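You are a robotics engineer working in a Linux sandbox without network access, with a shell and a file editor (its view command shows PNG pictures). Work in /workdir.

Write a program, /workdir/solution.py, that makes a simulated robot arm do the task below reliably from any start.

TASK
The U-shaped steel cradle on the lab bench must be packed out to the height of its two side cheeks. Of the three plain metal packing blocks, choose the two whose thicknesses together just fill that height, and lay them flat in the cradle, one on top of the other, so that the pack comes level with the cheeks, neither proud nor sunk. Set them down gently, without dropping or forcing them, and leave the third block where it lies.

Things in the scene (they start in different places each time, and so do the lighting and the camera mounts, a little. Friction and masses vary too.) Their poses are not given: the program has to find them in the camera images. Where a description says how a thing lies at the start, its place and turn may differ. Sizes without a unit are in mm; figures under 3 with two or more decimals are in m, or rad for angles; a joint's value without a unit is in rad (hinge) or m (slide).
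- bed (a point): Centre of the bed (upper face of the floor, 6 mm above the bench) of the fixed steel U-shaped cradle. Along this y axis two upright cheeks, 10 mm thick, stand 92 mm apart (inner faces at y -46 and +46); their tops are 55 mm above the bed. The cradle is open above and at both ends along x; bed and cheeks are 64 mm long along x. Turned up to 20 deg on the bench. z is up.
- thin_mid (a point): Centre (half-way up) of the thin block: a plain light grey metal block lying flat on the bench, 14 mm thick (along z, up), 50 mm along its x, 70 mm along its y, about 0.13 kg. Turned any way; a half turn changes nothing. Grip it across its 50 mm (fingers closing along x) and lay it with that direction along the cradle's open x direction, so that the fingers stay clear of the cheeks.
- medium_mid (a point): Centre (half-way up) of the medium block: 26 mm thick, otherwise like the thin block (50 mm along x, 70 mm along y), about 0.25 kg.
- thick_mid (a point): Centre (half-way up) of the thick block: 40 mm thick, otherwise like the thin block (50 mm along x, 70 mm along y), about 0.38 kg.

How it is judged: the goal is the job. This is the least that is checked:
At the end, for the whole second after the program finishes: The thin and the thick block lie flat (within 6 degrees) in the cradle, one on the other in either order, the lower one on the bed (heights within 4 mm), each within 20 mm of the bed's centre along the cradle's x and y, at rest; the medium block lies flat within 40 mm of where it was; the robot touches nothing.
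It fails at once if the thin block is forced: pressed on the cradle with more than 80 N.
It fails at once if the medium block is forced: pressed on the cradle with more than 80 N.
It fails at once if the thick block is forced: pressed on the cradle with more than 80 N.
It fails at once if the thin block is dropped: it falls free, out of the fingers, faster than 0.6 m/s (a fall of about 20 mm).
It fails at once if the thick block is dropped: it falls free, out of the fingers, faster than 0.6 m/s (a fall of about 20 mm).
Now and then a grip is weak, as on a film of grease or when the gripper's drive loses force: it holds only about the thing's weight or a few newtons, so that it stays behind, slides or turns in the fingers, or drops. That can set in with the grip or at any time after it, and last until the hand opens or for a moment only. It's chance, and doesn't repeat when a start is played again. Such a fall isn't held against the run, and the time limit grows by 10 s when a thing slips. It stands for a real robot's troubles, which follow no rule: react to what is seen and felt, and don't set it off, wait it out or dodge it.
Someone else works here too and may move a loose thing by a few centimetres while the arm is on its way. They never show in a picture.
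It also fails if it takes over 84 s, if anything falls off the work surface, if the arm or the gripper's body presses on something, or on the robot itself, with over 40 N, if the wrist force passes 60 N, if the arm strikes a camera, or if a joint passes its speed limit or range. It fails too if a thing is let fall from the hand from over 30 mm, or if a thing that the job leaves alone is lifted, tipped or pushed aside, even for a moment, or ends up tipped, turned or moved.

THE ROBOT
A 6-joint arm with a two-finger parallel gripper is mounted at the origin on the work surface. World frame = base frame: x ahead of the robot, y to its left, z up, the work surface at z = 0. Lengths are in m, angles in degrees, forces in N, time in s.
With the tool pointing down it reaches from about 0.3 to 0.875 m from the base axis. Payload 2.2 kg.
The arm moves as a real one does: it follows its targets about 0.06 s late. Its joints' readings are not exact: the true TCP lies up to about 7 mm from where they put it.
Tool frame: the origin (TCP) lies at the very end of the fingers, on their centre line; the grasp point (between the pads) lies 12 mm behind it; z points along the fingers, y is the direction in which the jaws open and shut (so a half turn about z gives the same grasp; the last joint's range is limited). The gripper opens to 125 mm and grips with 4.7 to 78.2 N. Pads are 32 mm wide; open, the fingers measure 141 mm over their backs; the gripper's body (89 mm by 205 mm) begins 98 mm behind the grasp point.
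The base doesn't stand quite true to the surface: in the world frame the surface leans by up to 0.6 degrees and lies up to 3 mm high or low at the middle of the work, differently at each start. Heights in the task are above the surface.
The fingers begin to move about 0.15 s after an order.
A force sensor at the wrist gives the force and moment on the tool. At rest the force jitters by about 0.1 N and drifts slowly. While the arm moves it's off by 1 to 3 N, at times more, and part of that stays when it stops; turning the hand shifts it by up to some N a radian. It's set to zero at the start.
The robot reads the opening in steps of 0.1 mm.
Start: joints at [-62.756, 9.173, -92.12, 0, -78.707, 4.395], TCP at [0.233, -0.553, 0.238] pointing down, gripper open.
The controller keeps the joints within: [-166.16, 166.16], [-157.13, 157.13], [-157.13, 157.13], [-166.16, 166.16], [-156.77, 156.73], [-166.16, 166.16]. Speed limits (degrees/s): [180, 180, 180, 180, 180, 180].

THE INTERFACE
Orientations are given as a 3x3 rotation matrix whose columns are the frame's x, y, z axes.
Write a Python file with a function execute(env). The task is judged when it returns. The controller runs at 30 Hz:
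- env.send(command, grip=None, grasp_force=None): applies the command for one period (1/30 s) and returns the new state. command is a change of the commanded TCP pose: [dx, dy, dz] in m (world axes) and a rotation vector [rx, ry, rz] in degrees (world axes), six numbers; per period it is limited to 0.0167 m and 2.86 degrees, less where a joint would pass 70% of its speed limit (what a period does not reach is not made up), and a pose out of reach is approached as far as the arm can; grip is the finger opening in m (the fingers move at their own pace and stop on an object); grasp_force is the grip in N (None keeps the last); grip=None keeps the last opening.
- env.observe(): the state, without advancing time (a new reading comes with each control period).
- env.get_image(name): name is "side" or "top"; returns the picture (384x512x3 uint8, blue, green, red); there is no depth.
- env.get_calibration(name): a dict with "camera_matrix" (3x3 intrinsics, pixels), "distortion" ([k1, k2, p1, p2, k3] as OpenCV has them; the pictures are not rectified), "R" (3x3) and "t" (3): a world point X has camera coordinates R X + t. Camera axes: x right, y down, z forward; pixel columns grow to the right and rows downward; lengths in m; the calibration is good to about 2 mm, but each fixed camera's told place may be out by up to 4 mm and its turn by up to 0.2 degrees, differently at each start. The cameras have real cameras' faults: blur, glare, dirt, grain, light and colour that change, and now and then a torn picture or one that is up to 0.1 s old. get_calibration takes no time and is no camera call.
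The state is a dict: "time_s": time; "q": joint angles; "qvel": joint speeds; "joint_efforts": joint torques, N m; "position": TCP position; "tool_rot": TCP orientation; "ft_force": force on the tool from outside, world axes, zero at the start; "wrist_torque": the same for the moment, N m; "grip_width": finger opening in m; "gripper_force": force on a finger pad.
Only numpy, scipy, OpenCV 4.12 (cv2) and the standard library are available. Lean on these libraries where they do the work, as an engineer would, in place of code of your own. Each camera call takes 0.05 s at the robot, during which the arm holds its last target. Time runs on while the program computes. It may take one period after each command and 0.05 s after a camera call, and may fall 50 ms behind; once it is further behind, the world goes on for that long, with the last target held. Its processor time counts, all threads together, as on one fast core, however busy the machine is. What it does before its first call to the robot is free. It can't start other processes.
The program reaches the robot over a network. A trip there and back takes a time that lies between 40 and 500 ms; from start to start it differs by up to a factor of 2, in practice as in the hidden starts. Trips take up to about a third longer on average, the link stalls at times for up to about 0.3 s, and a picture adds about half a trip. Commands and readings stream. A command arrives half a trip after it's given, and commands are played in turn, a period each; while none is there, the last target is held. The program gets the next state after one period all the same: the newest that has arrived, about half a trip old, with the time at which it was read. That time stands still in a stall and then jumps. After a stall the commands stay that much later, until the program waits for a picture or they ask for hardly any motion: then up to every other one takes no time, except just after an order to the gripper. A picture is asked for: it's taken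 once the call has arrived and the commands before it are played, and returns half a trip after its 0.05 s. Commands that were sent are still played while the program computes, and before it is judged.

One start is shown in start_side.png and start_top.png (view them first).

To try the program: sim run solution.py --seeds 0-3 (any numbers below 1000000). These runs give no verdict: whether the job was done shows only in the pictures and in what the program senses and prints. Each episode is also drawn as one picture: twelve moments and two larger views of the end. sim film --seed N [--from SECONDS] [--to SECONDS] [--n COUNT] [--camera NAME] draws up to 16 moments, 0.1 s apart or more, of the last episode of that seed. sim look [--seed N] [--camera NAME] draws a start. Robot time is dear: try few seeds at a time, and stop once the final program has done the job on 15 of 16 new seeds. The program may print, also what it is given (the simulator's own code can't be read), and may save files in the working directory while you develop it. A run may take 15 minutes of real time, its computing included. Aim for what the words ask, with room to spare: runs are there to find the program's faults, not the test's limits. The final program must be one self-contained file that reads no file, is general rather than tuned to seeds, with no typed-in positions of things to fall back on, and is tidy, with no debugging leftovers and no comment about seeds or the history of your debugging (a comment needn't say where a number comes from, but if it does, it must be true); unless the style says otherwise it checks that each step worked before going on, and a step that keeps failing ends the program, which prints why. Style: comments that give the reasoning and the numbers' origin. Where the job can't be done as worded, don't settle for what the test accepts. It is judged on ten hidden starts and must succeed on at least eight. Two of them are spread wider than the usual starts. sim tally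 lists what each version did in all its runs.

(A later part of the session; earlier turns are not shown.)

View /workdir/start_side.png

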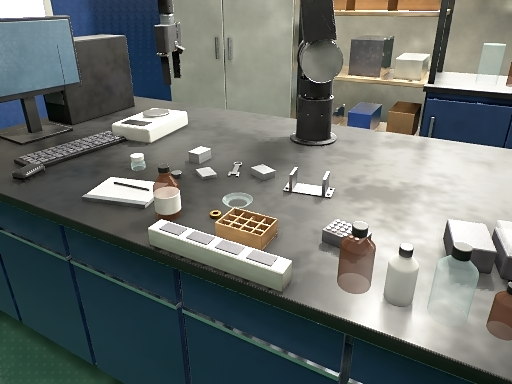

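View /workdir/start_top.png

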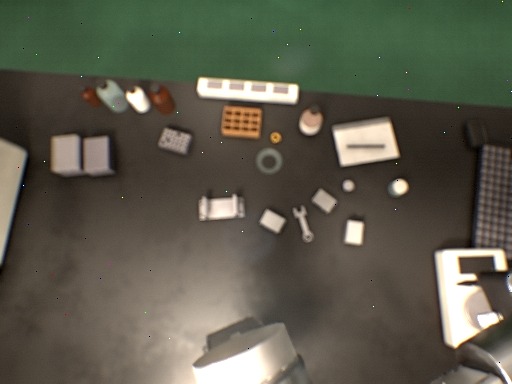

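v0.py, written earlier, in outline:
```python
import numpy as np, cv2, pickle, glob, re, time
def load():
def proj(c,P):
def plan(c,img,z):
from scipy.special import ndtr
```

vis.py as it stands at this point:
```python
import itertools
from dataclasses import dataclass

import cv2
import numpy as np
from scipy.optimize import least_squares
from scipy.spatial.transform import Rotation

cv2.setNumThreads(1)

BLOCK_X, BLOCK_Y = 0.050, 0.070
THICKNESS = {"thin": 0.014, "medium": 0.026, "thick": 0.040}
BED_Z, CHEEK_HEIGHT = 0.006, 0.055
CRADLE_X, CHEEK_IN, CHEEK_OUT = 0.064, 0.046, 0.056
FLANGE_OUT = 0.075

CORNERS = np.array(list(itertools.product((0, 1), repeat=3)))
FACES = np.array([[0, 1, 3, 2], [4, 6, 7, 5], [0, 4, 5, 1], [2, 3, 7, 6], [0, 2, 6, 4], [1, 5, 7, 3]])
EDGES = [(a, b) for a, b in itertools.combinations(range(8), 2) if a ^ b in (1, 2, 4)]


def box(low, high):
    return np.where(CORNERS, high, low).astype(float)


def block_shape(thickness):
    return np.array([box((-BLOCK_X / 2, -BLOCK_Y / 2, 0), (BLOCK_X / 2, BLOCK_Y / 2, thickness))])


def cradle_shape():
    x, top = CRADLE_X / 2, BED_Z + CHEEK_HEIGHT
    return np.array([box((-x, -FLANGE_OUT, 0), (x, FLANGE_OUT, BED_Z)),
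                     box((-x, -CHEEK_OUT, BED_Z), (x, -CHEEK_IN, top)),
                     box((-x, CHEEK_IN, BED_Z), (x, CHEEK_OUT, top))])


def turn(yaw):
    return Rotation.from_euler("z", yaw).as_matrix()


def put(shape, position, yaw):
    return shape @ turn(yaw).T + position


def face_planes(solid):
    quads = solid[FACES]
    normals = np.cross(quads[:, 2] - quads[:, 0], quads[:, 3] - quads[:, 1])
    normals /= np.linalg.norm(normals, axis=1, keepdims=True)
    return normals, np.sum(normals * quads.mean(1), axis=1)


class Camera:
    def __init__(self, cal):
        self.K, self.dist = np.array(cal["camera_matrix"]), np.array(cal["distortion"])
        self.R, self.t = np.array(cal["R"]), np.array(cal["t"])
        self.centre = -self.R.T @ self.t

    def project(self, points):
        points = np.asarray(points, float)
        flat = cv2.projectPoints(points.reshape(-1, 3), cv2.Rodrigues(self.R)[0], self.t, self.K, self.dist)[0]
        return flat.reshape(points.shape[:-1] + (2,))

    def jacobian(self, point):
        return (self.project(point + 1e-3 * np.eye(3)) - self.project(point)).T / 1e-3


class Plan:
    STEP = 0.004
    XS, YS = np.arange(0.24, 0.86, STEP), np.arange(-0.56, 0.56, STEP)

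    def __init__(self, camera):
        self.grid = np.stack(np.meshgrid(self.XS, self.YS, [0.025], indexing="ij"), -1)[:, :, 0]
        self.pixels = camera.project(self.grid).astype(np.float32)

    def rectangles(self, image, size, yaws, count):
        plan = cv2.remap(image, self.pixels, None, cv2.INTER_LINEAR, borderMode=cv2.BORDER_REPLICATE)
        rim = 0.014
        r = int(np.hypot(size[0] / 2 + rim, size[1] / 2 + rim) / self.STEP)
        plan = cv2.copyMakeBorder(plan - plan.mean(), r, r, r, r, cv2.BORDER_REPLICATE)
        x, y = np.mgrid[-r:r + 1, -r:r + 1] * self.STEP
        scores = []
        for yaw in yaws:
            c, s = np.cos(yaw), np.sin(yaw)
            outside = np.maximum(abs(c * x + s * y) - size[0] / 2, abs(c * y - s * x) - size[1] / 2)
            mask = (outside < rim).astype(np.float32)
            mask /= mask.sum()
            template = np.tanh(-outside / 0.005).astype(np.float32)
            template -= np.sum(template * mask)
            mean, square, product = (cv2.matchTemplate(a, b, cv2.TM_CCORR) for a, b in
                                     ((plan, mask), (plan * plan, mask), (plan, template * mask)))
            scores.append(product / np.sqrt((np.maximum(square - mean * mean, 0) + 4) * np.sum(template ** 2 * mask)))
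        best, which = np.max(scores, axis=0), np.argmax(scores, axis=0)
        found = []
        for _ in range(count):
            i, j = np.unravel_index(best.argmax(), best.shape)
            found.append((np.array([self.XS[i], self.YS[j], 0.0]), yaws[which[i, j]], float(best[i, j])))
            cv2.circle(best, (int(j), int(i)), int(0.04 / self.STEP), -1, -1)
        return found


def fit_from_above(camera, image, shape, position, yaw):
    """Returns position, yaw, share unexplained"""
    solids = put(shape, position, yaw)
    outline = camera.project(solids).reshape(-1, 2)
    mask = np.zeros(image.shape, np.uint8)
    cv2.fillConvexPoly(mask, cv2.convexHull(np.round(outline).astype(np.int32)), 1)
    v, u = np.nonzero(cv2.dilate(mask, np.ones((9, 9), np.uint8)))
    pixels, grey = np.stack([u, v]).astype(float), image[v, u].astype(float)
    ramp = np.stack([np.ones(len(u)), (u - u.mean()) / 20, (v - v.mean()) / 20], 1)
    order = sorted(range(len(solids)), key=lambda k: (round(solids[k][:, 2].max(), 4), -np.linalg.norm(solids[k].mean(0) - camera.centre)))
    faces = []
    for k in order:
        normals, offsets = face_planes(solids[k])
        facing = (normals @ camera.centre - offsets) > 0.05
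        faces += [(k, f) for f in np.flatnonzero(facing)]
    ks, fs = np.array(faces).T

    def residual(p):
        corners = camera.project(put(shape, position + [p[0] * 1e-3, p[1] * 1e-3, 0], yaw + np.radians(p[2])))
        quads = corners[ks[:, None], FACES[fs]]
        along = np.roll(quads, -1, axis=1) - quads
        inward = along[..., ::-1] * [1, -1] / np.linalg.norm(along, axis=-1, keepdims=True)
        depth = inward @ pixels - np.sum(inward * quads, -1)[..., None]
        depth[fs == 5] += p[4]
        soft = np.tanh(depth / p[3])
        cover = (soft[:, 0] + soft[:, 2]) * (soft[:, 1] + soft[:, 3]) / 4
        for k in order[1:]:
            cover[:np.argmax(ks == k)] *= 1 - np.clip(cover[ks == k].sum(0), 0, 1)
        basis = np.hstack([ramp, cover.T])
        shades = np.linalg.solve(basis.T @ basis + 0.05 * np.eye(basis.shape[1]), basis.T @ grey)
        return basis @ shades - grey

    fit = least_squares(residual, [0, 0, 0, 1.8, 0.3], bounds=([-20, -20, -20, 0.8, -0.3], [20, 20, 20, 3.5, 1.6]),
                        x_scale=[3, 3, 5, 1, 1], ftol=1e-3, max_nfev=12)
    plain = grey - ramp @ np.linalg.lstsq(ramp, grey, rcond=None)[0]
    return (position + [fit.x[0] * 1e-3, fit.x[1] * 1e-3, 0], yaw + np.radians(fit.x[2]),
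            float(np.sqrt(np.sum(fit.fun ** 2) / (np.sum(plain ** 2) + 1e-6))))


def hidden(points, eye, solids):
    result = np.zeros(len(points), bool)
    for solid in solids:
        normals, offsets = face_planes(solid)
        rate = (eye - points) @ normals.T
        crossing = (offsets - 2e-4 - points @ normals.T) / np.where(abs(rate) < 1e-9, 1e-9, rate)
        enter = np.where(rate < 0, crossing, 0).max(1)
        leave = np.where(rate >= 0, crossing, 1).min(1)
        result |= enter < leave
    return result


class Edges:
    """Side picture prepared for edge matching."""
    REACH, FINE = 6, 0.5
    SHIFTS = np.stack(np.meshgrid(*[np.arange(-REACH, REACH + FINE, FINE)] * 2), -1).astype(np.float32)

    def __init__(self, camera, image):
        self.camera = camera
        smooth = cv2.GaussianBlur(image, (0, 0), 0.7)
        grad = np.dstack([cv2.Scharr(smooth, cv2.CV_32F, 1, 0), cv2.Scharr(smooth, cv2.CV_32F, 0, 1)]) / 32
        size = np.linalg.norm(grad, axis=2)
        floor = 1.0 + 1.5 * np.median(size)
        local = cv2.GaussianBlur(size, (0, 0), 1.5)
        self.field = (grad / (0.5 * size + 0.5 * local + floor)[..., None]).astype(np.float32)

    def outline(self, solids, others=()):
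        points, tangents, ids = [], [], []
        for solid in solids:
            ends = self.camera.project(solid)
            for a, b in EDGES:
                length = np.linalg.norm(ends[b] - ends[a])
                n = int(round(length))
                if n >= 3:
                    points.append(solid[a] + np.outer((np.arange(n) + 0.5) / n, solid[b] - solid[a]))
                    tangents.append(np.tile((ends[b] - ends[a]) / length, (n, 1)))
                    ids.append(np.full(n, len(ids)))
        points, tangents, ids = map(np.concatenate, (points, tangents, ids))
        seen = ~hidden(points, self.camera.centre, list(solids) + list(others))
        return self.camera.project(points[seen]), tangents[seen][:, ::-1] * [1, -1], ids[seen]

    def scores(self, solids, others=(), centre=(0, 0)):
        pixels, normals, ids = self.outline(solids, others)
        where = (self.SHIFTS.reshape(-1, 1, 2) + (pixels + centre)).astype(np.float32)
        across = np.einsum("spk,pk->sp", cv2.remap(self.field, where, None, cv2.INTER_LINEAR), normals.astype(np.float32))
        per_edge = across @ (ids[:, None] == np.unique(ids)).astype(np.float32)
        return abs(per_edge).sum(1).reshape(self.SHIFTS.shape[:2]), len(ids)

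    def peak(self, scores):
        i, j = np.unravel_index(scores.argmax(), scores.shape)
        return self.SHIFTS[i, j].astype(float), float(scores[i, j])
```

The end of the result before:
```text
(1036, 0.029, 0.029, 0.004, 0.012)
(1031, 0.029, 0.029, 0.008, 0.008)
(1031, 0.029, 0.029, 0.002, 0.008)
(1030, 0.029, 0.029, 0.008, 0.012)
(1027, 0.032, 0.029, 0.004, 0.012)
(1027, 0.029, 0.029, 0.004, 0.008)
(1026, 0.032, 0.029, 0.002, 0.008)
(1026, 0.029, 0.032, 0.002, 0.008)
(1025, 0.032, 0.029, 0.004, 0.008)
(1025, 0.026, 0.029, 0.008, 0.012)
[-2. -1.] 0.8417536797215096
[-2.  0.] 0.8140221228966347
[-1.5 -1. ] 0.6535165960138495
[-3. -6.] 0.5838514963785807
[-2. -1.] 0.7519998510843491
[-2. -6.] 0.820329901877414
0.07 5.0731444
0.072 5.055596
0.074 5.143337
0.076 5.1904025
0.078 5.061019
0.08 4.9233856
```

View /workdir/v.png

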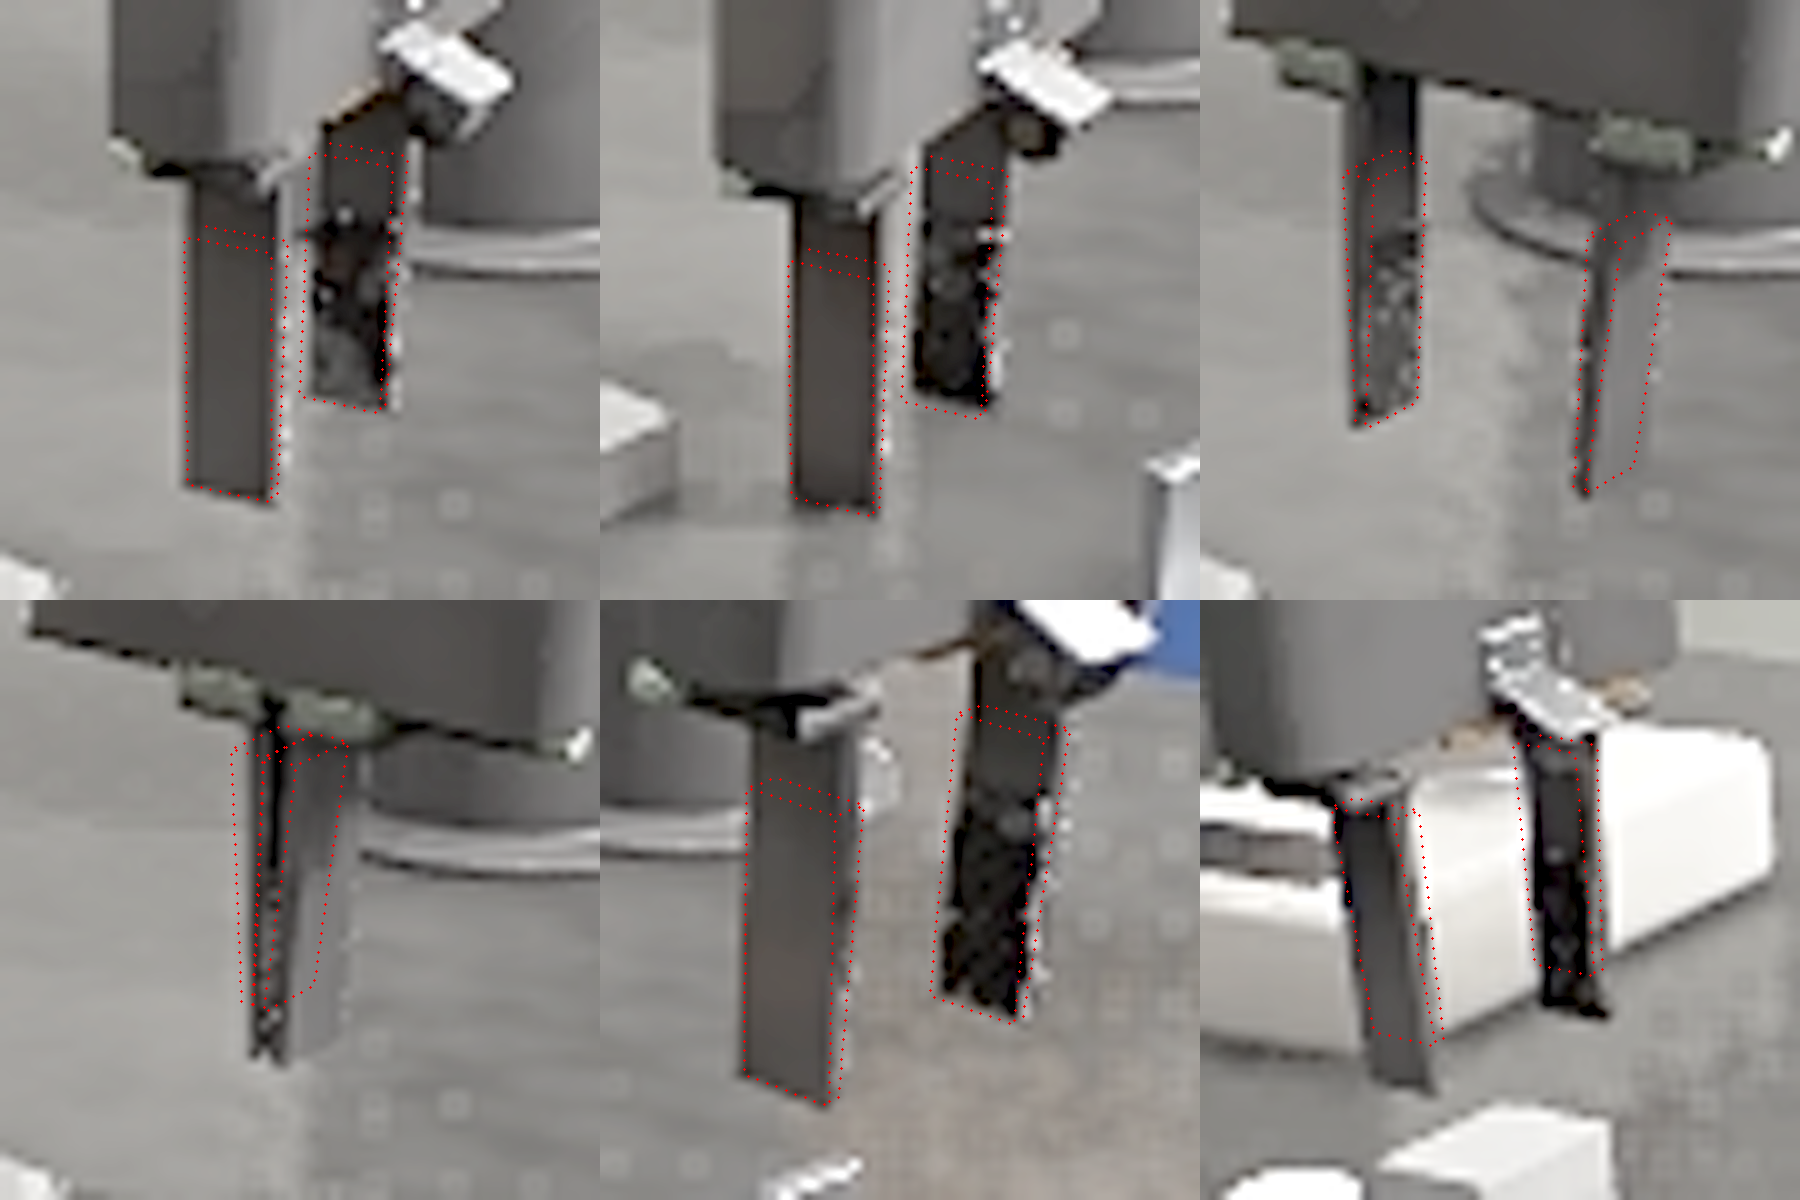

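```bash
cd /workdir; cat > solution.py <<'E'
"""Pack the cradle level with its cheeks: the thick block on the bed, the thin one on top.

Cameras and joint readings can together be out by more than the 11 mm that a block has
to spare on each side between the cheeks. So nothing is placed on absolute positions:
heights are felt, and hand, block and cradle are compared within one camera, the side one,
where its calibration error cancels. The top camera only says where things roughly are.

Lengths are in m and angles in rad. A block's frame has its origin in the middle of its
underside. The hand's frame is upright like a block's: x along the jaws' travel, z up.
"""
import itertools
from dataclasses import dataclass

import cv2
import numpy as np
from scipy.optimize import least_squares
from scipy.spatial.transform import Rotation

cv2.setNumThreads(1)  # All threads' time is charged, so more of them gain nothing.

# Sizes from the task.
BLOCK_X, BLOCK_Y = 0.050, 0.070
THICKNESS = {"thin": 0.014, "medium": 0.026, "thick": 0.040}
BED_Z, CHEEK_HEIGHT = 0.006, 0.055
CHEEK_TOP = BED_Z + CHEEK_HEIGHT
CRADLE_X, CHEEK_IN, CHEEK_OUT = 0.064, 0.046, 0.056
PAD_WIDTH, FINGER_BACK = 0.032, 0.008  # The back is (141 - 125) / 2 mm behind the pad.
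PERIOD = 1 / 30
# Sizes measured in the side camera's pictures.
FLANGE_OUT = 0.076
FINGER_WIDTH, FINGER_TIP, FINGER_LENGTH = 0.029, 0.003, 0.100

CLEAR_Z = CHEEK_TOP + 0.020  # Over the cheeks, the tallest thing on the way, with all errors added.
LOOK_Z = 0.095  # Fingertips this high leave a block beneath them in the side camera's view.
GRIP_FORCE = 22.0  # Six times the thick block's weight, yet a jammed block slides in the pads.
ATTEMPTS = 4

# The arm gives about 1 mm per 9 N (measured on the bench) and runs on for one link delay
# after a touch. Slow moves are therefore set by the run-on that each can afford.
RUN_ON_PASSING, RUN_ON_FEELING, RUN_ON_LAYING = 0.0035, 0.0020, 0.0012

UP = np.array([0.0, 0.0, 1.0])
HAND_TO_TOOL = np.array([[0.0, 1, 0], [1, 0, 0], [0, 0, -1]])  # Its own inverse.


class Setback(Exception):
    """A step went wrong in a way that another try may cure."""


# ---------------------------------------------------------------- shapes
# A shape is an array of convex solids, each given by the eight corners of a (tapered) box.

CORNERS = np.array(list(itertools.product((0, 1), repeat=3)))
FACES = np.array([[0, 1, 3, 2], [4, 6, 7, 5], [0, 4, 5, 1],
                  [2, 3, 7, 6], [0, 2, 6, 4], [1, 5, 7, 3]])  # Anticlockwise; the top is last.
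EDGES = np.array([(a, b) for a, b in itertools.combinations(range(8), 2) if a ^ b in (1, 2, 4)])


def box(low, high):
    return np.where(CORNERS, high, low).astype(float)


def block_shape(name):
    return np.array([box((-BLOCK_X / 2, -BLOCK_Y / 2, 0), (BLOCK_X / 2, BLOCK_Y / 2, THICKNESS[name]))])


def cradle_shape():
    x = CRADLE_X / 2
    return np.array([box((-x, -FLANGE_OUT, 0), (x, FLANGE_OUT, BED_Z)),
                     box((-x, -CHEEK_OUT, BED_Z), (x, -CHEEK_IN, CHEEK_TOP)),
                     box((-x, CHEEK_IN, BED_Z), (x, CHEEK_OUT, CHEEK_TOP))])


def finger_shape(opening):
    finger = box((opening / 2, -FINGER_WIDTH / 2, 0),
                 (opening / 2 + FINGER_BACK, FINGER_WIDTH / 2, FINGER_LENGTH))
    finger[[4, 6], 0] = opening / 2 + FINGER_TIP
    return np.array([finger, finger * [-1, -1, 1]])


def orient(yaw, tilt=0.0):
    """A turn about the vertical, then a tilt about the turned x axis."""
    return Rotation.from_euler("ZX", [yaw, tilt]).as_matrix()


def half_turn_wrap(angle):
    return (angle + np.pi / 2) % np.pi - np.pi / 2


def face_planes(solid):
    quads = solid[FACES]
    normals = np.cross(quads[:, 2] - quads[:, 0], quads[:, 3] - quads[:, 1])
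    normals /= np.linalg.norm(normals, axis=1, keepdims=True)
    return normals, np.sum(normals * quads.mean(1), axis=1)


def hidden(points, eye, solids):
    """Which points have one of the solids between them and the eye."""
    result = np.zeros(len(points), bool)
    for solid in solids:
        normals, offsets = face_planes(solid)
        rate = (eye - points) @ normals.T
        # The solid is shrunk by 0.2 mm so that it doesn't hide its own front edges.
        crossing = (offsets - 2e-4 - points @ normals.T) / np.where(abs(rate) < 1e-9, 1e-9, rate)
        result |= np.where(rate < 0, crossing, 0).max(1) < np.where(rate >= 0, crossing, 1).min(1)
    return result


@dataclass
class Thing:
    """A shape where the cameras see it; `match` tells how well the side picture agrees."""
    shape: np.ndarray
    position: np.ndarray
    yaw: float
    tilt: float = 0.0
    match: float = 0.0

    @property
    def axes(self):
        return orient(self.yaw, self.tilt)

    @property
    def solids(self):
        return self.shape @ self.axes.T + self.position

    def local(self, points):
        return (points - self.position) @ self.axes


# ---------------------------------------------------------------- vision

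class Camera:
    def __init__(self, calibration):
        self.matrix = np.array(calibration["camera_matrix"], float)
        self.distortion = np.array(calibration["distortion"], float)
        rotation, self.t = np.array(calibration["R"], float), np.array(calibration["t"], float)
        self.rvec = cv2.Rodrigues(rotation)[0]
        self.centre = -rotation.T @ self.t

    def project(self, points):
        flat = cv2.projectPoints(points.reshape(-1, 3), self.rvec, self.t, self.matrix, self.distortion)[0]
        return flat.reshape(points.shape[:-1] + (2,))

    def jacobian(self, point):
        """Pixels per metre along the world's axes, 2 x 3."""
        return (self.project(point + 1e-3 * np.eye(3)) - self.project(point)).T / 1e-3


class TopView:
    """A picture from above. It is blurred, but metal always shows brighter than the bench."""
    STEP = 0.004  # About one pixel on the bench.

    def __init__(self, camera, image):
        self.camera, self.image = camera, image
        # The bench ahead of the robot within its reach, seen at the blocks' mean height.
        self.grid = np.stack(np.meshgrid(np.arange(0.22, 0.86, self.STEP), np.arange(-0.6, 0.6, self.STEP),
                                         [0.027], indexing="ij"), -1)[:, :, 0]
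        self.plan = cv2.remap(image - image.mean(), camera.project(self.grid).astype(np.float32), None,
                              cv2.INTER_LINEAR, borderMode=cv2.BORDER_REPLICATE)

    def rectangles(self, size, yaws, count):
        """The places and turns at which a bright rectangle with a dark rim correlates best."""
        rim = 0.014
        r = int(np.hypot(size[0] / 2 + rim, size[1] / 2 + rim) / self.STEP)
        plan = cv2.copyMakeBorder(self.plan, r, r, r, r, cv2.BORDER_REPLICATE)
        x, y = np.mgrid[-r:r + 1, -r:r + 1] * self.STEP
        scores = []
        for yaw in yaws:
            c, s = np.cos(yaw), np.sin(yaw)
            outside = np.maximum(abs(c * x + s * y) - size[0] / 2, abs(c * y - s * x) - size[1] / 2)
            mask = (outside < rim).astype(np.float32)
            mask /= mask.sum()
            template = np.tanh(-outside / 0.005).astype(np.float32)
            template -= np.sum(template * mask)
            mean, square, product = (cv2.matchTemplate(a, b, cv2.TM_CCORR) for a, b in
                                     ((plan, mask), (plan * plan, mask), (plan, template * mask)))
            variance = np.maximum(square - mean * mean, 0) + 4  # The floor keeps bare bench from scoring.
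            scores.append(product / np.sqrt(variance * np.sum(template ** 2 * mask)))
        best, which = np.max(scores, axis=0), np.argmax(scores, axis=0)
        found = []
        for _ in range(count):
            i, j = np.unravel_index(best.argmax(), best.shape)
            found.append((self.grid[i, j] * [1, 1, 0], yaws[which[i, j]]))
            cv2.circle(best, (int(j), int(i)), int(0.04 / self.STEP), -1, -1)
        return found

    def fit(self, block):
        """Refine a block's place and turn by drawing its blurred faces over a shaded bench.

        Returns the block and the share of the picture's contrast that is left unexplained.
        """
        mask = np.zeros(self.image.shape, np.uint8)
        outline = np.round(self.camera.project(block.solids[0])).astype(np.int32)
        cv2.fillConvexPoly(mask, cv2.convexHull(outline), 1)
        v, u = np.nonzero(cv2.dilate(mask, np.ones((9, 9), np.uint8)))
        if len(u) < 100:
            return block, 1.0
        pixels, grey = np.stack([u, v]).astype(float), self.image[v, u].astype(float)
        bench = np.stack([np.ones(len(u)), (u - u.mean()) / 20, (v - v.mean()) / 20], 1)
        normals, offsets = face_planes(block.solids[0])
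        faces = FACES[normals @ self.camera.centre - offsets > 0.05]

        def moved(p):
            return Thing(block.shape, block.position + [p[0] * 1e-3, p[1] * 1e-3, 0],
                         block.yaw + np.radians(p[2]))

        def residual(p):  # p: shift in mm, turn in degrees, blur and bloom in pixels.
            quads = self.camera.project(moved(p).solids[0])[faces]
            along = np.roll(quads, -1, axis=1) - quads
            inward = along[..., ::-1] * [1, -1] / np.linalg.norm(along, axis=-1, keepdims=True)
            depth = inward @ pixels - np.sum(inward * quads, -1)[..., None]
            depth[-1] += p[4]
            soft = np.tanh(depth / p[3])
            cover = (soft[:, 0] + soft[:, 2]) * (soft[:, 1] + soft[:, 3]) / 4
            basis = np.hstack([bench, cover.T])
            shades = np.linalg.solve(basis.T @ basis + 0.05 * np.eye(basis.shape[1]), basis.T @ grey)
            return basis @ shades - grey

        result = least_squares(residual, [0, 0, 0, 1.8, 0.3], x_scale=[3, 3, 5, 1, 1], ftol=1e-3, max_nfev=12,
                               bounds=([-20, -20, -20, 0.8, -0.3], [20, 20, 20, 3.5, 1.6]))
        contrast = grey - bench @ np.linalg.lstsq(bench, grey, rcond=None)[0]
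        return moved(result.x), np.linalg.norm(result.fun) / (np.linalg.norm(contrast) + 1e-6)


def shift_grid(reach, step):
    ticks = np.arange(-reach, reach + step / 2, step)
    return np.stack(np.meshgrid(ticks, ticks), -1).reshape(-1, 2)


class SideView:
    """A picture from the side. It is sharp, but a face may be lighter or darker than the bench."""

    def __init__(self, camera, image):
        self.camera, self.image = camera, image
        smooth = cv2.GaussianBlur(image, (0, 0), 0.7)
        gradient = np.dstack([cv2.Scharr(smooth, cv2.CV_32F, 1, 0), cv2.Scharr(smooth, cv2.CV_32F, 0, 1)]) / 32
        size = np.linalg.norm(gradient, axis=2)
        # Any clean edge is scaled to about 1, so that one glaring edge can't outvote the rest.
        scale = (size + cv2.GaussianBlur(size, (0, 0), 1.5)) / 2 + 1 + 1.5 * np.median(size)
        self.gradient = (gradient / scale[..., None]).astype(np.float32)

    def matches(self, thing, shifts, others=()):
        """Mean contrast across the thing's visible edges, for each shift in pixels.

        Measured: 0.7 to 1 for a thing in plain view, up to about 0.5 on clutter.
        """
        solids = thing.solids
        ends = solids[:, EDGES].reshape(-1, 2, 3)
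        along = np.diff(self.camera.project(ends), axis=1)[:, 0]
        lengths = np.linalg.norm(along, axis=1)
        counts = np.where(lengths > 2.5, np.round(lengths), 0).astype(int)
        edge = np.repeat(np.arange(len(ends)), counts)
        share = np.concatenate([(np.arange(n) + 0.5) / n for n in counts if n])
        points = ends[edge, 0] + share[:, None] * (ends[edge, 1] - ends[edge, 0])
        seen = ~hidden(points, self.camera.centre, [*solids, *(s for other in others for s in other.solids)])
        if seen.sum() < 20:
            return np.zeros(len(shifts))
        edge = edge[seen]
        normals = (along[edge, ::-1] * [1, -1] / lengths[edge, None]).astype(np.float32)
        where = (shifts[:, None] + self.camera.project(points[seen])).astype(np.float32)
        across = np.einsum("spk,pk->sp", cv2.remap(self.gradient, where, None, cv2.INTER_LINEAR), normals)
        return abs(across @ (edge[:, None] == np.unique(edge)).astype(np.float32)).sum(1) / len(edge)

    def fit(self, guess, reach, spread, others=(), held=False):
        """Search `reach` pixels and `spread` degrees about a guess, coarsely and then finely.

        One picture gives two coordinates. A lying thing is free to slide and turn on its
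        support; a held one can only slide and tilt in the plane of the pads.
        """
        free = orient(guess.yaw)[:, 1:] if held else np.eye(3)[:, :2]
        best = guess
        for shifts, angles in ((shift_grid(reach, 1), np.arange(-spread, spread + 1, 5)),
                               (shift_grid(1.5, 0.25), np.arange(-4, 5))):
            start, trials = best, []
            to_metres = free @ np.linalg.inv(self.camera.jacobian(start.position) @ free)
            for angle in np.radians(angles):
                trial = Thing(start.shape, start.position, start.yaw + (0 if held else angle),
                              start.tilt + (angle if held else 0))
                scores = self.matches(trial, shifts, others)
                trial.position, trial.match = start.position + to_metres @ shifts[scores.argmax()], scores.max()
                trials.append(trial)
            best = max(trials, key=lambda thing: thing.match)
        return best

    def finger_shift(self, hand, backdrop):
        """By how many pixels the fingers show off their reading, or None if they don't show.

        Edges alone would slide along the fingers. So the fingers are drawn over an earlier
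        picture without them, and the drawing that best gives this picture wins.
        """
        reach, zoom = 6, 4
        corners = self.camera.project(hand.solids)
        tips = corners[:, ::2].reshape(-1, 2)
        low = np.maximum(tips.min(0) - [reach + 3, reach + 8], 0).astype(int)
        high = (tips.max(0) + reach + 3).astype(int)
        window = np.s_[low[1]:high[1], low[0]:high[0]]
        now, before = (cv2.GaussianBlur(image, (0, 0), 0.6)[window] for image in (self.image, backdrop.image))
        v, u = np.indices(now.shape).reshape(2, -1)
        shifts = shift_grid(reach, 0.5)
        where = ((np.stack([u, v], 1) - shifts[:, None] + reach) * zoom).astype(np.float32)
        covers, left = [], 1.0
        for k in np.argsort(np.linalg.norm(hand.solids.mean(1) - self.camera.centre, axis=1)):
            mask = np.zeros((np.array(now.shape) + 2 * reach + 1) * zoom, np.float32)
            polygon = np.round((corners[k] - low + reach) * zoom).astype(np.int32)
            cv2.fillConvexPoly(mask, cv2.convexHull(polygon), 1.0)
            cover = cv2.remap(cv2.GaussianBlur(mask, (0, 0), 0.6 * zoom), where, None, cv2.INTER_LINEAR)
            covers.append(cover * left)
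            left = left * (1 - cover)
        now, before = now.ravel(), before.ravel()
        beside = left.mean(0) > 0.8
        before = before * np.median((now[beside] + 1) / (before[beside] + 1))  # The light changes.
        noise = 3 + 3 * np.median(abs(now - before)[beside])
        residual = now - left * before
        for cover in covers:
            shade = (cover ** 2 @ now) / ((cover ** 2).sum(1) + 1e-3)
            residual -= cover * shade[:, None]
        # The robust loss discounts shadows and glints.
        cost = np.log1p((residual / noise) ** 2).sum(1)
        shift = np.average(shifts, axis=0, weights=np.exp((cost.min() - cost) / 2))
        gain = np.log1p(((now - before) / noise) ** 2).sum() - cost.min()
        print("   fingers", shift, round(gain), round(noise, 1))
        return shift if gain > 25 and abs(shift).max() < reach - 0.5 else None


def identify_blocks(top, side, names, known, cradle=None):
    """Say which bright rectangle is which block. Returns them by name, and how sure each is.

    The top picture gives the ray on which a block's top face lies and the side picture where
    on it: 12 mm of thickness are about 4 pixels there. The two cameras disagree by up to as
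    much, but alike for all blocks, so that disagreement is solved for along with the names
    and then taken out of the side camera. A block behind a bottle is named by elimination.
    """
    shifts = shift_grid(7, 0.5)
    common = shift_grid(0 if known else 5, 0.5)
    # Each block may stray about a pixel from the common shift, as the bench leans.
    penalty = 0.04 * np.sum((shifts - common[:, None]) ** 2, axis=2)
    options = {name: [(None, None, np.full(len(common), 0.05))] for name in names}  # Not in sight.
    places = top.rectangles((BLOCK_X, BLOCK_Y), np.radians(np.arange(0, 180, 15)), 7)
    for index, (position, yaw) in enumerate(places):
        if cradle and np.all(abs(cradle.local(position)[:2]) < (CRADLE_X / 2, FLANGE_OUT)):
            continue
        for name in names:
            block, misfit = top.fit(Thing(block_shape(name), position, yaw))
            # Measured misfits: 0.1 to 0.3 for blocks, 0.3 and more for other bright things.
            evidence = (side.matches(block, shifts) - penalty).max(1) - 1.5 * misfit
            if name in known:  # Things mostly stay where they were, or within centimetres of it.
                evidence += 0.15 * np.exp(-(np.linalg.norm(block.position - known[name].position) / 0.06) ** 2)
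            options[name].append((index, block, evidence))

    readings = []
    for choice in itertools.product(*options.values()):
        used = [index for index, _, _ in choice if index is not None]
        if len(used) == len(set(used)):
            total = sum(evidence for _, _, evidence in choice) - 0.002 * np.sum(common ** 2, axis=1)
            readings.append((total.max(), common[total.argmax()], choice))
    score, shift, choice = max(readings, key=lambda reading: reading[0])
    blocks, margins = {}, {}
    for k, name in enumerate(names):
        if choice[k][1] is not None:
            blocks[name] = choice[k][1]
            margins[name] = score - max(other for other, _, rival in readings if rival[k][0] != choice[k][0])
    return blocks, margins, shift


def find_cradle(top, side):
    """From above the shiny cradle is only a hint; its many edges in the side picture fix it."""
    hints = top.rectangles((CRADLE_X, 0.13), np.radians(np.arange(-30, 31, 10)), 4)
    return max((side.fit(Thing(cradle_shape(), position, yaw), 12, 15) for position, yaw in hints),
               key=lambda cradle: cradle.match)


def reading_offset(camera, point, shift, height=None):
    """What to add to a seen position to get the arm's reading there, from the fingers' shift.

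    One picture leaves the depth open. It follows from the offset in `height` if that has been
    felt; otherwise the smallest offset that explains the shift is taken.
    """
    mean = np.zeros(3) if height is None else height * UP
    if shift is None:
        return mean
    prior = np.diag(np.square([0.004, 0.004, 0.004] if height is None else [0.008, 0.008, 0.0005]))
    sight = -camera.jacobian(point)
    return mean + prior @ sight.T @ np.linalg.solve(sight @ prior @ sight.T + 0.3 ** 2 * np.eye(2),
                                                    shift - sight @ mean)


# ---------------------------------------------------------------- arm

class Arm:
    """Keeps the commanded pose, since commands are increments and readings come late."""

    def __init__(self, env):
        self.env = env
        self.state = env.observe()
        self.stale = 0  # Periods since a new reading came.
        self.lag = 0.45  # From a command to the reading that shows it; measured with each survey.
        self.holding = False
        self.forces = [self.state["ft_force"]]
        self.anchor()
        # The hand's yaw is counted on past a half turn, as the last joint's is.
        q = np.radians(self.state["q"])
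        self.yaw, self.tilt = q[0] - q[5] - np.pi / 2, 0.0

    def anchor(self):
        """At rest: count from the reading, which makes up for sag and for clipped commands."""
        self.position = np.array(self.state["position"])
        self.rotation = np.array(self.state["tool_rot"])
        self.rest_force = np.median(self.forces[-5:], axis=0)

    def step(self, position=None, **gripper):
        position = self.position if position is None else position
        rotation = orient(self.yaw, self.tilt) @ HAND_TO_TOOL
        turn = Rotation.from_matrix(rotation @ self.rotation.T).as_rotvec(degrees=True)
        state = self.env.send(np.concatenate([position - self.position, turn]), **gripper)
        self.stale = 0 if state["time_s"] > self.state["time_s"] else self.stale + 1
        self.position, self.rotation, self.state = position, rotation, state
        if not self.stale:
            self.forces.append(state["ft_force"])
        if self.holding and abs(state["grip_width"] - BLOCK_X) > 0.004:
            self.holding = False
            raise Setback("the block slipped out of the fingers")

    def wait(self, seconds):
        """By the robot's clock, so that a stalled link doesn't count."""
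        end = self.state["time_s"] + seconds
        while self.state["time_s"] < end:
            self.step()

    def settle(self):
        """Wait until the readings show the arm at rest."""
        self.wait(self.lag)
        for _ in range(10):
            before = self.state["position"]
            self.wait(0.09)
            if np.linalg.norm(self.state["position"] - before) < 0.0004:
                break

    def picture(self, name):
        image = self.env.get_image(name)
        self.state = self.env.observe()
        if name == "top":
            image = cv2.medianBlur(image, 3)  # Hot pixels.
        return cv2.cvtColor(image, cv2.COLOR_BGR2GRAY).astype(np.float32)

    @staticmethod
    def last_joint(position, yaw):
        """The last joint's angle with the hand pointing down."""
        return np.arctan2(position[1], position[0]) - yaw - np.pi / 2

    def yaw_for(self, position, yaw, near):
        """Of the half turns that give the same grasp, the nearest within the joint's 166 degrees."""
        yaws = half_turn_wrap(yaw) + np.pi * np.arange(-2, 2)
        yaws = yaws[abs(self.last_joint(position, yaws)) < np.radians(150)]
        return yaws[abs(yaws - near).argmin()]

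    def move(self, goal, yaw=None, tilt=None, speed=0.42, guarded=True):
        """A straight line with soft ends, under the controller's 0.5 m/s, 86 deg/s and 126 deg/s."""
        start, goal = self.position, np.array(goal, float)
        yaws = self.yaw, self.yaw if yaw is None else yaw
        tilts = self.tilt, self.tilt if tilt is None else tilt
        wrist = self.last_joint(goal, yaws[1]) - self.last_joint(start, yaws[0])
        seconds = max(np.linalg.norm(goal - start) / speed, abs(wrist) / np.radians(105),
                      np.hypot(yaws[1] - yaws[0], 2 * (tilts[1] - tilts[0])) / np.radians(80))
        pace = np.convolve(np.ones(int(seconds / PERIOD) + 1), np.hanning(11)[1:-1])
        for share in np.cumsum(pace) / pace.sum():
            self.yaw, self.tilt = (a + share * (b - a) for a, b in (yaws, tilts))
            self.step(start + share * (goal - start))
            # Well above the few newtons that the sensor is off in motion.
            if guarded and np.linalg.norm(self.state["ft_force"] - self.rest_force) > 15:
                raise Setback("the hand met something on its way")

    def move_z(self, z, speed=0.15, guarded=True):
        self.move([*self.position[:2], z], speed=speed, guarded=guarded)

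    def sink(self, z, run_on, force):
        """Go down slowly to z. Returns the height at which `force` was met, or None."""
        while self.position[2] > z:
            # While the link is stalled nothing would be felt, so the hand doesn't go on.
            self.step(self.position - UP * (run_on / self.lag * PERIOD if self.stale < 2 else 0))
            if self.state["ft_force"][2] - self.rest_force[2] > force:
                return self.state["position"][2]
        return None

    def pass_level(self, z, margin, what):
        """Go down past a level where something might catch, slowly enough to stop there."""
        self.move_z(z + margin, speed=0.06 if self.holding else 0.15)
        if self.sink(z - margin, RUN_ON_PASSING, 5.0) is not None:
            raise Setback(what)

    def touch(self, z, margin, run_on):
        """Feel for a surface expected at z, and rest against it unloaded. Returns its height."""
        if self.position[2] > z + margin + 0.002:
            self.move_z(z + margin, speed=0.04 if self.holding else 0.15)
            self.wait(self.lag)
        height = self.sink(z - margin - 0.005, run_on, 2.5)
        if height is None:
            raise Setback("nothing was felt where a surface should be")
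        self.step(np.array([*self.position[:2], height]))
        return height

    def order_grip(self, opening):
        self.holding = False
        self.step(grip=opening, grasp_force=GRIP_FORCE)

    def grip(self, opening):
        """Order an opening and wait until the fingers have stopped. Returns their opening."""
        self.order_grip(opening)
        self.wait(self.lag + 0.2)  # The fingers start 0.15 s late.
        for _ in range(15):
            before = self.state["grip_width"]
            self.wait(0.09)
            if abs(self.state["grip_width"] - before) < 0.0004:
                break
        return self.state["grip_width"]

    def hand(self, offset=0.0):
        """The fingers where the cameras should see them."""
        axes = self.state["tool_rot"] @ HAND_TO_TOOL
        yaw, _, tilt = Rotation.from_matrix(axes).as_euler("ZYX")
        return Thing(finger_shape(self.state["grip_width"]), self.state["position"] - offset, yaw, tilt)


# ---------------------------------------------------------------- the job

class Job:
    def __init__(self, env):
        self.arm = Arm(env)
        self.top_camera, self.side_camera = (Camera(env.get_calibration(name)) for name in ("top", "side"))
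        self.blocks = {}  # Where each block was last seen.
        self.packed = []  # The names of those in the cradle, from the bed up.
        self.cradle = None
        self.backdrop = None  # The last survey's side view.
        self.cradle_offset = None  # Add it to a seen position at the cradle to get the arm's reading.
        self.cradle_yaw = None  # The hand's yaw there.

    def say(self, text):
        print(f"{self.arm.state['time_s']:5.1f} s  {text}")

    def persist(self, what, step):
        for _ in range(ATTEMPTS):
            try:
                return step()
            except Setback as setback:
                self.say(f"{what}: {setback}")
                self.withdraw()
        raise Setback(f"{what} failed {ATTEMPTS} times")

    # Looking.

    def side_view(self):
        return SideView(self.side_camera, self.arm.picture("side"))

    def survey(self, count):
        """Both views. Several pictures of each even out the grain; three outvote a torn one."""
        start = self.arm.state["time_s"]
        top, side = (np.median([self.arm.picture(name) for _ in range(count)], axis=0).astype(np.float32)
                     for name in ("top", "side"))
        # A picture takes about as long as a command takes to show in the readings.
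        self.arm.lag = float(np.clip((self.arm.state["time_s"] - start) / (2 * count), 0.28, 0.9))
        self.backdrop = SideView(self.side_camera, side)
        return TopView(self.top_camera, top), self.backdrop

    def first_survey(self):
        top, side = self.survey(3)
        blocks, margins, shift = identify_blocks(top, side, list(THICKNESS), {})
        self.say(f"{ {n: (b.position, round(np.degrees(b.yaw)), round(margins[n], 2)) for n, b in blocks.items()} } {shift} lag {self.arm.lag:.2f}")
        if len(blocks) < 3 or min(margins.values()) < 0.08:
            raise Setback("the three blocks can't be told apart")
        self.side_camera.matrix[:2, 2] += shift
        self.cradle = find_cradle(top, side)
        self.say(f"cradle {self.cradle.position} {np.degrees(self.cradle.yaw):.1f} {self.cradle.match:.2f}")
        if self.cradle.match < 0.55:
            self.side_camera.matrix[:2, 2] -= shift
            raise Setback("the cradle can't be seen")
        self.blocks = blocks

    def find_fingers(self):
        """At rest: a side view and the fingers' shift in it. A torn picture gets a second chance."""
        for _ in range(2):
            view = self.side_view()
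            shift = view.finger_shift(self.arm.hand(), self.backdrop)
            if shift is not None:
                break
        return view, shift

    def seat(self):
        """The centre of the face on which the next block is to lie."""
        return self.cradle.position + UP * (BED_Z + sum(THICKNESS[name] for name in self.packed))

    def fixtures(self):
        return [self.cradle] + [self.blocks[name] for name in self.packed]

    def look_in_cradle(self, view, name):
        """The block if it lies flat on its seat, else None."""
        block = view.fit(Thing(block_shape(name), self.seat(), self.cradle.yaw), 6, 20, self.fixtures())
        self.say(f"  in cradle {name} {self.cradle.local(block.position) * 1e3} {np.degrees(block.yaw - self.cradle.yaw):.1f} {block.match:.2f}")
        return block if block.match > 0.55 else None

    def find_again(self, name):
        """Swing the arm out of the top camera's way and find a block anew."""
        arm = self.arm
        bearing, here = (np.arctan2(p[1], p[0]) for p in (self.blocks[name].position, arm.position))
        if abs(here - bearing) < np.radians(22):
            aside = bearing + np.radians(22) * (1 if here - bearing > np.radians(5) or bearing < -0.5 else -1)
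            goal = np.array([0.5 * np.cos(aside), 0.5 * np.sin(aside), 0.14])
            arm.move(goal, arm.yaw_for(goal, arm.yaw, arm.yaw))
        arm.wait(0.2)
        names = [other for other in THICKNESS if other not in self.packed]
        for count in (1, 3):
            top, side = self.survey(count)
            blocks, margins, _ = identify_blocks(top, side, names, self.blocks, self.cradle)
            self.say(f"{ {n: (b.position, round(np.degrees(b.yaw)), round(margins[n], 2)) for n, b in blocks.items()} }")
            if margins.get(name, 0) > 0.12:
                self.blocks.update({other: block for other, block in blocks.items() if margins[other] > 0.12})
                return
        raise Setback("the block can't be found")

    # Moving.

    def withdraw(self):
        """Rise clear of everything, straight up."""
        arm = self.arm
        if arm.position[2] < LOOK_Z:
            arm.move_z(LOOK_Z, guarded=False)

    def gauge_cradle(self):
        """See the fingers over the cradle and touch its bed: that ties the arm to the picture."""
        arm, cradle = self.arm, self.cradle
        self.cradle_yaw = arm.yaw_for(cradle.position, cradle.yaw, cradle.yaw)
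        arm.order_grip(0.125)
        arm.move(cradle.position + UP * LOOK_Z, self.cradle_yaw, 0.0)
        arm.settle()
        arm.anchor()
        _, shift = self.find_fingers()
        if shift is None:
            raise Setback("the fingers can't be seen")
        point = arm.state["position"]
        offset = reading_offset(self.side_camera, point, shift)
        arm.order_grip(0.02)  # Narrow enough for both tips to land on the bed.
        arm.move(cradle.position + offset + UP * 0.04, speed=0.08)
        bed = arm.touch(BED_Z + offset[2], 0.008, RUN_ON_FEELING)
        self.cradle_offset = reading_offset(self.side_camera, point, shift, bed - BED_Z)
        self.say(f"  offset {offset * 1e3} -> {self.cradle_offset * 1e3}")
        arm.move_z(LOOK_Z, speed=0.2, guarded=False)

    def finger_room(self, name):
        """The gap to leave between pad and block on its -x and +x side, sharing any tight spot."""
        block, gaps = self.blocks[name], [0.014, 0.014]
        for thing in [self.cradle] + [self.blocks[other] for other in THICKNESS if other != name]:
            ends = block.local(thing.solids[:, EDGES].reshape(-1, 2, 3))
            points = np.linspace(ends[:, 0], ends[:, 1], 30).reshape(-1, 3)
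            points = points[(abs(points[:, 1]) < PAD_WIDTH / 2 + 0.006) & (points[:, 2] > 0.003)]
            for k, sign in enumerate((-1, 1)):
                free = np.min(sign * points[:, 0], initial=1.0, where=sign * points[:, 0] > 0) - BLOCK_X / 2
                gaps[k] = min(gaps[k], max((free - FINGER_BACK) / 2, 0.005))
        return gaps

    def pick(self, name):
        """Grip a block and lift it. Returns how far the fingertips are above its underside."""
        arm, block = self.arm, self.blocks[name]
        before = self.backdrop.fit(block, 2, 0)
        gaps = self.finger_room(name)
        arm.order_grip(BLOCK_X + sum(gaps))
        yaw = arm.yaw_for(block.position, block.yaw, self.cradle_yaw)
        arm.move(block.position + UP * LOOK_Z, yaw, 0.0)
        arm.settle()
        arm.anchor()

        # Someone may have moved the block meanwhile, and a finger would then land on it.
        view, shift = self.find_fingers()
        now = view.fit(before, 2, 0)
        moved = np.linalg.norm(np.diff(self.side_camera.project(np.array([before.position, now.position])), axis=0))
        self.say(f"  hover {before.match:.2f} {now.match:.2f} moved {moved:.2f} gaps {gaps} {(before.position - block.position) * 1e3} {np.degrees(before.yaw - block.yaw):.1f}")
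        if moved > 1.3 or now.match < 0.75 * before.match:
            raise Setback("the block is no longer where it was")
        if shift is not None and before.match > 0.65:
            shift = shift - self.side_camera.project(before.position) + self.side_camera.project(block.position)
        offset = reading_offset(self.side_camera, arm.state["position"], shift)
        base = block.position + offset + block.axes[:, 0] * (gaps[1] - gaps[0]) / 2

        top = base[2] + THICKNESS[name]
        arm.move([*base[:2], top + 0.006], speed=0.15)
        arm.pass_level(top, 0.006, "a finger came down on something")
        if THICKNESS[name] < 0.02:
            # Too thin to grip by sight: feel the bench and stay just above it.
            height = 0.003
            bench = arm.touch(base[2], 0.007, RUN_ON_FEELING)
            self.say(f"  offset {offset * 1e3} -> {reading_offset(self.side_camera, base + UP * LOOK_Z, shift, bench - block.position[2]) * 1e3}")
            arm.move_z(bench + height, guarded=False)
        else:
            height = 0.014  # The pads then cover the centre of mass, and the tips clear flat clutter.
            arm.move_z(base[2] + height, speed=0.05)
        width = arm.grip(0.0)
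        if abs(width - BLOCK_X) > 0.003:
            arm.grip(BLOCK_X + sum(gaps))
            raise Setback(f"the fingers closed to {width * 1e3:.0f} mm")
        arm.holding = True
        arm.move_z(base[2] + CLEAR_Z + height)
        arm.settle()
        self.say(f"  width {width * 1e3:.1f} weight {arm.state['ft_force'] - arm.rest_force} {arm.state['gripper_force']:.1f}")
        return height

    def lay(self, name, height):
        """Carry the held block over the cradle, see how it sits in the hand, and set it down."""
        arm, offset = self.arm, self.cradle_offset
        arm.move(self.cradle.position + offset + UP * (CLEAR_Z + height), self.cradle_yaw, speed=0.35)
        arm.settle()
        arm.anchor()
        view = self.side_view()
        hand = arm.hand(offset)
        held = view.fit(Thing(block_shape(name), hand.position - UP * height, hand.yaw), 8, 30,
                        [hand, *self.fixtures()], held=True)
        self.say(f"  held {hand.local(held.position) * 1e3} tilt {np.degrees(held.tilt):.1f} match {held.match:.2f}")
        reach = hand.position - held.position  # From the block's underside to the fingertips.
        goal = self.seat() + offset + reach
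        cheeks = goal[2] + CHEEK_TOP - self.seat()[2]
        arm.move([*goal[:2], cheeks + 0.005], speed=0.06)
        arm.pass_level(cheeks, 0.004, "the block came down on a cheek")
        level = arm.touch(goal[2], 0.004, RUN_ON_LAYING)
        self.say(f"  level {(level - goal[2]) * 1e3:.1f} reach {reach * 1e3}")
        arm.grip(BLOCK_X + 0.024)
        arm.move_z(0.13, speed=0.2)

    def pack(self, name):
        if self.stale:
            self.find_again(name)
        self.stale = True
        self.lay(name, self.pick(name))
        self.arm.wait(0.2)
        self.blocks[name] = self.look_in_cradle(self.side_view(), name) or Thing(block_shape(name), self.seat(), self.cradle.yaw)
        self.packed.append(name)

    def run(self):
        # 40 + 14 = 54 mm against the cheeks' 55; the other pairs give 40 and 66. The thicker
        # goes in first: it is the easier to see between the cheeks.
        pair = min(itertools.combinations(THICKNESS, 2),
                   key=lambda names: abs(sum(map(THICKNESS.get, names)) - CHEEK_HEIGHT))
        self.persist("looking over the bench", self.first_survey)
        self.persist("gauging the cradle", self.gauge_cradle)
        self.stale = False
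        for name in sorted(pair, key=THICKNESS.get, reverse=True):
            self.persist(f"packing the {name} block", lambda: self.pack(name))
        self.say("done: the pack lies level with the cheeks")


def execute(env):
    np.set_printoptions(precision=3, suppress=True)
    job = Job(env)
    try:
        job.run()
    except Setback as setback:
        job.say(f"giving up: {setback}")
E
cat > rec.txt <<'E'

_execute = execute
def execute(env):
    import pickle, os
    class R:
        def __init__(s): s.log=[]; s.pics=[]
        def send(s,c,**k):
            st=env.send(c,**k); s.log.append((np.array(c),k,st)); return st
        def observe(s): return env.observe()
        def get_calibration(s,n): return env.get_calibration(n)
        def get_image(s,n):
            i=env.get_image(n); s.pics.append((n,i,env.observe())); return i
    r=R()
    try: _execute(r)
    finally:
        cal={n:env.get_calibration(n) for n in('side','top')}
        key=int(abs(cal['top']['t'][0])*1e6)
        pickle.dump(dict(log=r.log,pics=r.pics,cal=cal),open(f'runs/r{key}.pkl','wb')); print('key',key)
E
mkdir -p runs; cat > t3.py <<'E'
from v0 import load
from solution import *
import time
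np.set_printoptions(precision=3,suppress=True,linewidth=200)
def grey(ims,top):
    return np.median([cv2.cvtColor(cv2.medianBlur(i,3) if top else i,cv2.COLOR_BGR2GRAY) for i in ims],0).astype('f4')
for k,d in enumerate(load()):
  for n in (1,2):
    tc=Camera(d['cal']['top']); sc=Camera(d['cal']['side']); t0=time.time()
    T=TopView(tc,grey(d['img']['top'][:n],1)); S=SideView(sc,grey(d['img']['side'][:n],0))
    b,m,sh=identify_blocks(T,S,list(THICKNESS),{}); t1=time.time()
    sc.matrix[:2,2]+=sh; c=find_cradle(T,S)
    print(k,*[f'{n} {x.position[:2]} {m[n]:.2f}' for n,x in b.items()],sh,c.position[:2],f'{np.degrees(c.yaw):.0f} {c.match:.2f} t {t1-t0:.2f} {time.time()-t1:.2f}')
E
python3 t3.py
```

```text
0 thin [ 0.595 -0.101] 0.66 medium [0.498 0.009] 0.60 thick [ 0.502 -0.399] 0.59 [ 0.  -0.5] [0.505 0.279] -19 0.71 t 0.36 0.21
0 thin [ 0.595 -0.101] 0.66 medium [0.498 0.009] 0.60 thick [ 0.502 -0.399] 0.60 [ 0.  -0.5] [0.505 0.279] -19 0.70 t 0.32 0.21
1 thin [ 0.53  -0.027] 0.39 medium [ 0.456 -0.23 ] 0.39 thick [ 0.677 -0.104] 0.59 [-2.5  0.5] [0.597 0.263] 17 0.78 t 0.29 0.24
1 thin [ 0.53  -0.027] 0.38 medium [ 0.456 -0.23 ] 0.38 thick [ 0.677 -0.104] 0.59 [-2.5  0.5] [0.597 0.263] 17 0.78 t 0.30 0.23
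2 thin [ 0.557 -0.235] 0.53 medium [ 0.46  -0.237] 0.53 thick [ 0.516 -0.046] 0.54 [1.  1.5] [0.572 0.161] -16 0.75 t 0.27 0.23
2 thin [ 0.557 -0.235] 0.53 medium [ 0.46  -0.237] 0.53 thick [ 0.516 -0.046] 0.53 [1.  1.5] [0.572 0.161] -16 0.75 t 0.31 0.26
3 thin [ 0.543 -0.363] 0.30 medium [ 0.645 -0.147] 0.51 thick [ 0.482 -0.106] 0.51 [0.5 1. ] [0.449 0.179] 4 0.64 t 0.34 0.22
3 thin [ 0.543 -0.363] 0.34 medium [ 0.645 -0.147] 0.53 thick [ 0.482 -0.106] 0.52 [0.5 1. ] [0.449 0.179] 4 0.65 t 0.33 0.27
4 thin [ 0.529 -0.131] 0.42 medium [ 0.319 -0.124] 0.42 thick [ 0.66 -0.07] 0.47 [-1.  -0.5] [0.534 0.176] -16 0.72 t 0.39 0.25
4 thin [ 0.529 -0.131] 0.41 medium [ 0.319 -0.124] 0.41 thick [ 0.66 -0.07] 0.54 [-1.  -0.5] [0.534 0.176] -16 0.75 t 0.36 0.28
5 thin [ 0.682 -0.118] 0.62 medium [ 0.442 -0.021] 0.48 thick [ 0.387 -0.356] 0.57 [-1.5  1. ] [0.443 0.323] -8 0.71 t 0.38 0.23
5 thin [ 0.682 -0.118] 0.63 medium [ 0.442 -0.021] 0.51 thick [ 0.387 -0.356] 0.59 [-1.5  1. ] [0.443 0.323] -8 0.72 t 0.37 0.25
6 thin [ 0.539 -0.236] 0.29 medium [ 0.429 -0.239] 0.29 thick [0.561 0.071] 0.47 [1. 0.] [0.457 0.276] -5 0.79 t 0.38 0.28
6 thin [ 0.539 -0.236] 0.32 medium [ 0.429 -0.239] 0.32 thick [0.561 0.072] 0.47 [1. 0.] [0.457 0.276] -5 0.81 t 0.38 0.28
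7 thin [ 0.475 -0.216] 0.76 medium [ 0.67  -0.152] 0.54 thick [ 0.419 -0.071] 0.75 [-0.5  0. ] [0.535 0.249] -10 0.72 t 0.35 0.29
7 thin [ 0.475 -0.216] 0.76 medium [ 0.67  -0.152] 0.53 thick [ 0.419 -0.071] 0.74 [-0.5  0. ] [0.535 0.249] -10 0.73 t 0.37 0.31
8 thin [ 0.666 -0.037] 0.60 medium [ 0.409 -0.311] 0.48 thick [ 0.436 -0.072] 0.48 [ 0.  -0.5] [0.469 0.257] 12 0.74 t 0.35 0.26
8 thin [ 0.666 -0.037] 0.60 medium [ 0.409 -0.311] 0.48 thick [ 0.436 -0.072] 0.48 [ 0.  -0.5] [0.469 0.257] 12 0.75 t 0.34 0.25
9 thin [ 0.543 -0.122] 0.52 medium [ 0.636 -0.147] 0.44 thick [ 0.455 -0.223] 0.50 [0.  0.5] [0.629 0.151] 12 0.80 t 0.39 0.25
9 thin [ 0.543 -0.122] 0.55 medium [ 0.636 -0.147] 0.50 thick [ 0.455 -0.222] 0.51 [0.  0.5] [0.629 0.151] 12 0.80 t 0.41 0.24
10 thin [ 0.543 -0.13 ] 0.46 medium [ 0.436 -0.258] 0.46 thick [0.574 0.004] 0.62 [-1.5  0.5] [0.579 0.155] -14 0.77 t 0.34 0.26
10 thin [ 0.543 -0.13 ] 0.47 medium [ 0.436 -0.258] 0.47 thick [0.574 0.004] 0.63 [-1.5  0.5] [0.579 0.155] -14 0.77 t 0.39 0.26
11 thin [ 0.554 -0.235] 0.24 medium [ 0.448 -0.001] 0.24 thick [ 0.539 -0.058] 0.37 [-2.5  2. ] [0.46  0.258] -19 0.77 t 0.37 0.27
11 thin [ 0.555 -0.235] 0.27 medium [ 0.448 -0.001] 0.21 thick [ 0.539 -0.058] 0.15 [-2.5  2. ] [0.46  0.258] -19 0.77 t 0.38 0.27
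12 thin [0.517 0.037] 0.38 medium [ 0.408 -0.31 ] 0.34 thick [ 0.678 -0.073] 0.31 [-2.5 -1. ] [0.509 0.357] -11 0.67 t 0.40 0.29
12 thin [0.517 0.037] 0.39 medium [ 0.408 -0.31 ] 0.35 thick [ 0.678 -0.073] 0.31 [-2.5 -1. ] [0.509 0.357] -11 0.67 t 0.42 0.29
13 thin [ 0.497 -0.007] 0.52 medium [ 0.643 -0.128] 0.41 thick [ 0.545 -0.18 ] 0.41 [-0.5 -1.5] [0.502 0.255] -10 0.73 t 0.32 0.27
13 thin [ 0.497 -0.007] 0.51 medium [ 0.643 -0.128] 0.40 thick [ 0.545 -0.18 ] 0.40 [-0.5 -1.5] [0.502 0.255] -10 0.73 t 0.35 0.27
```

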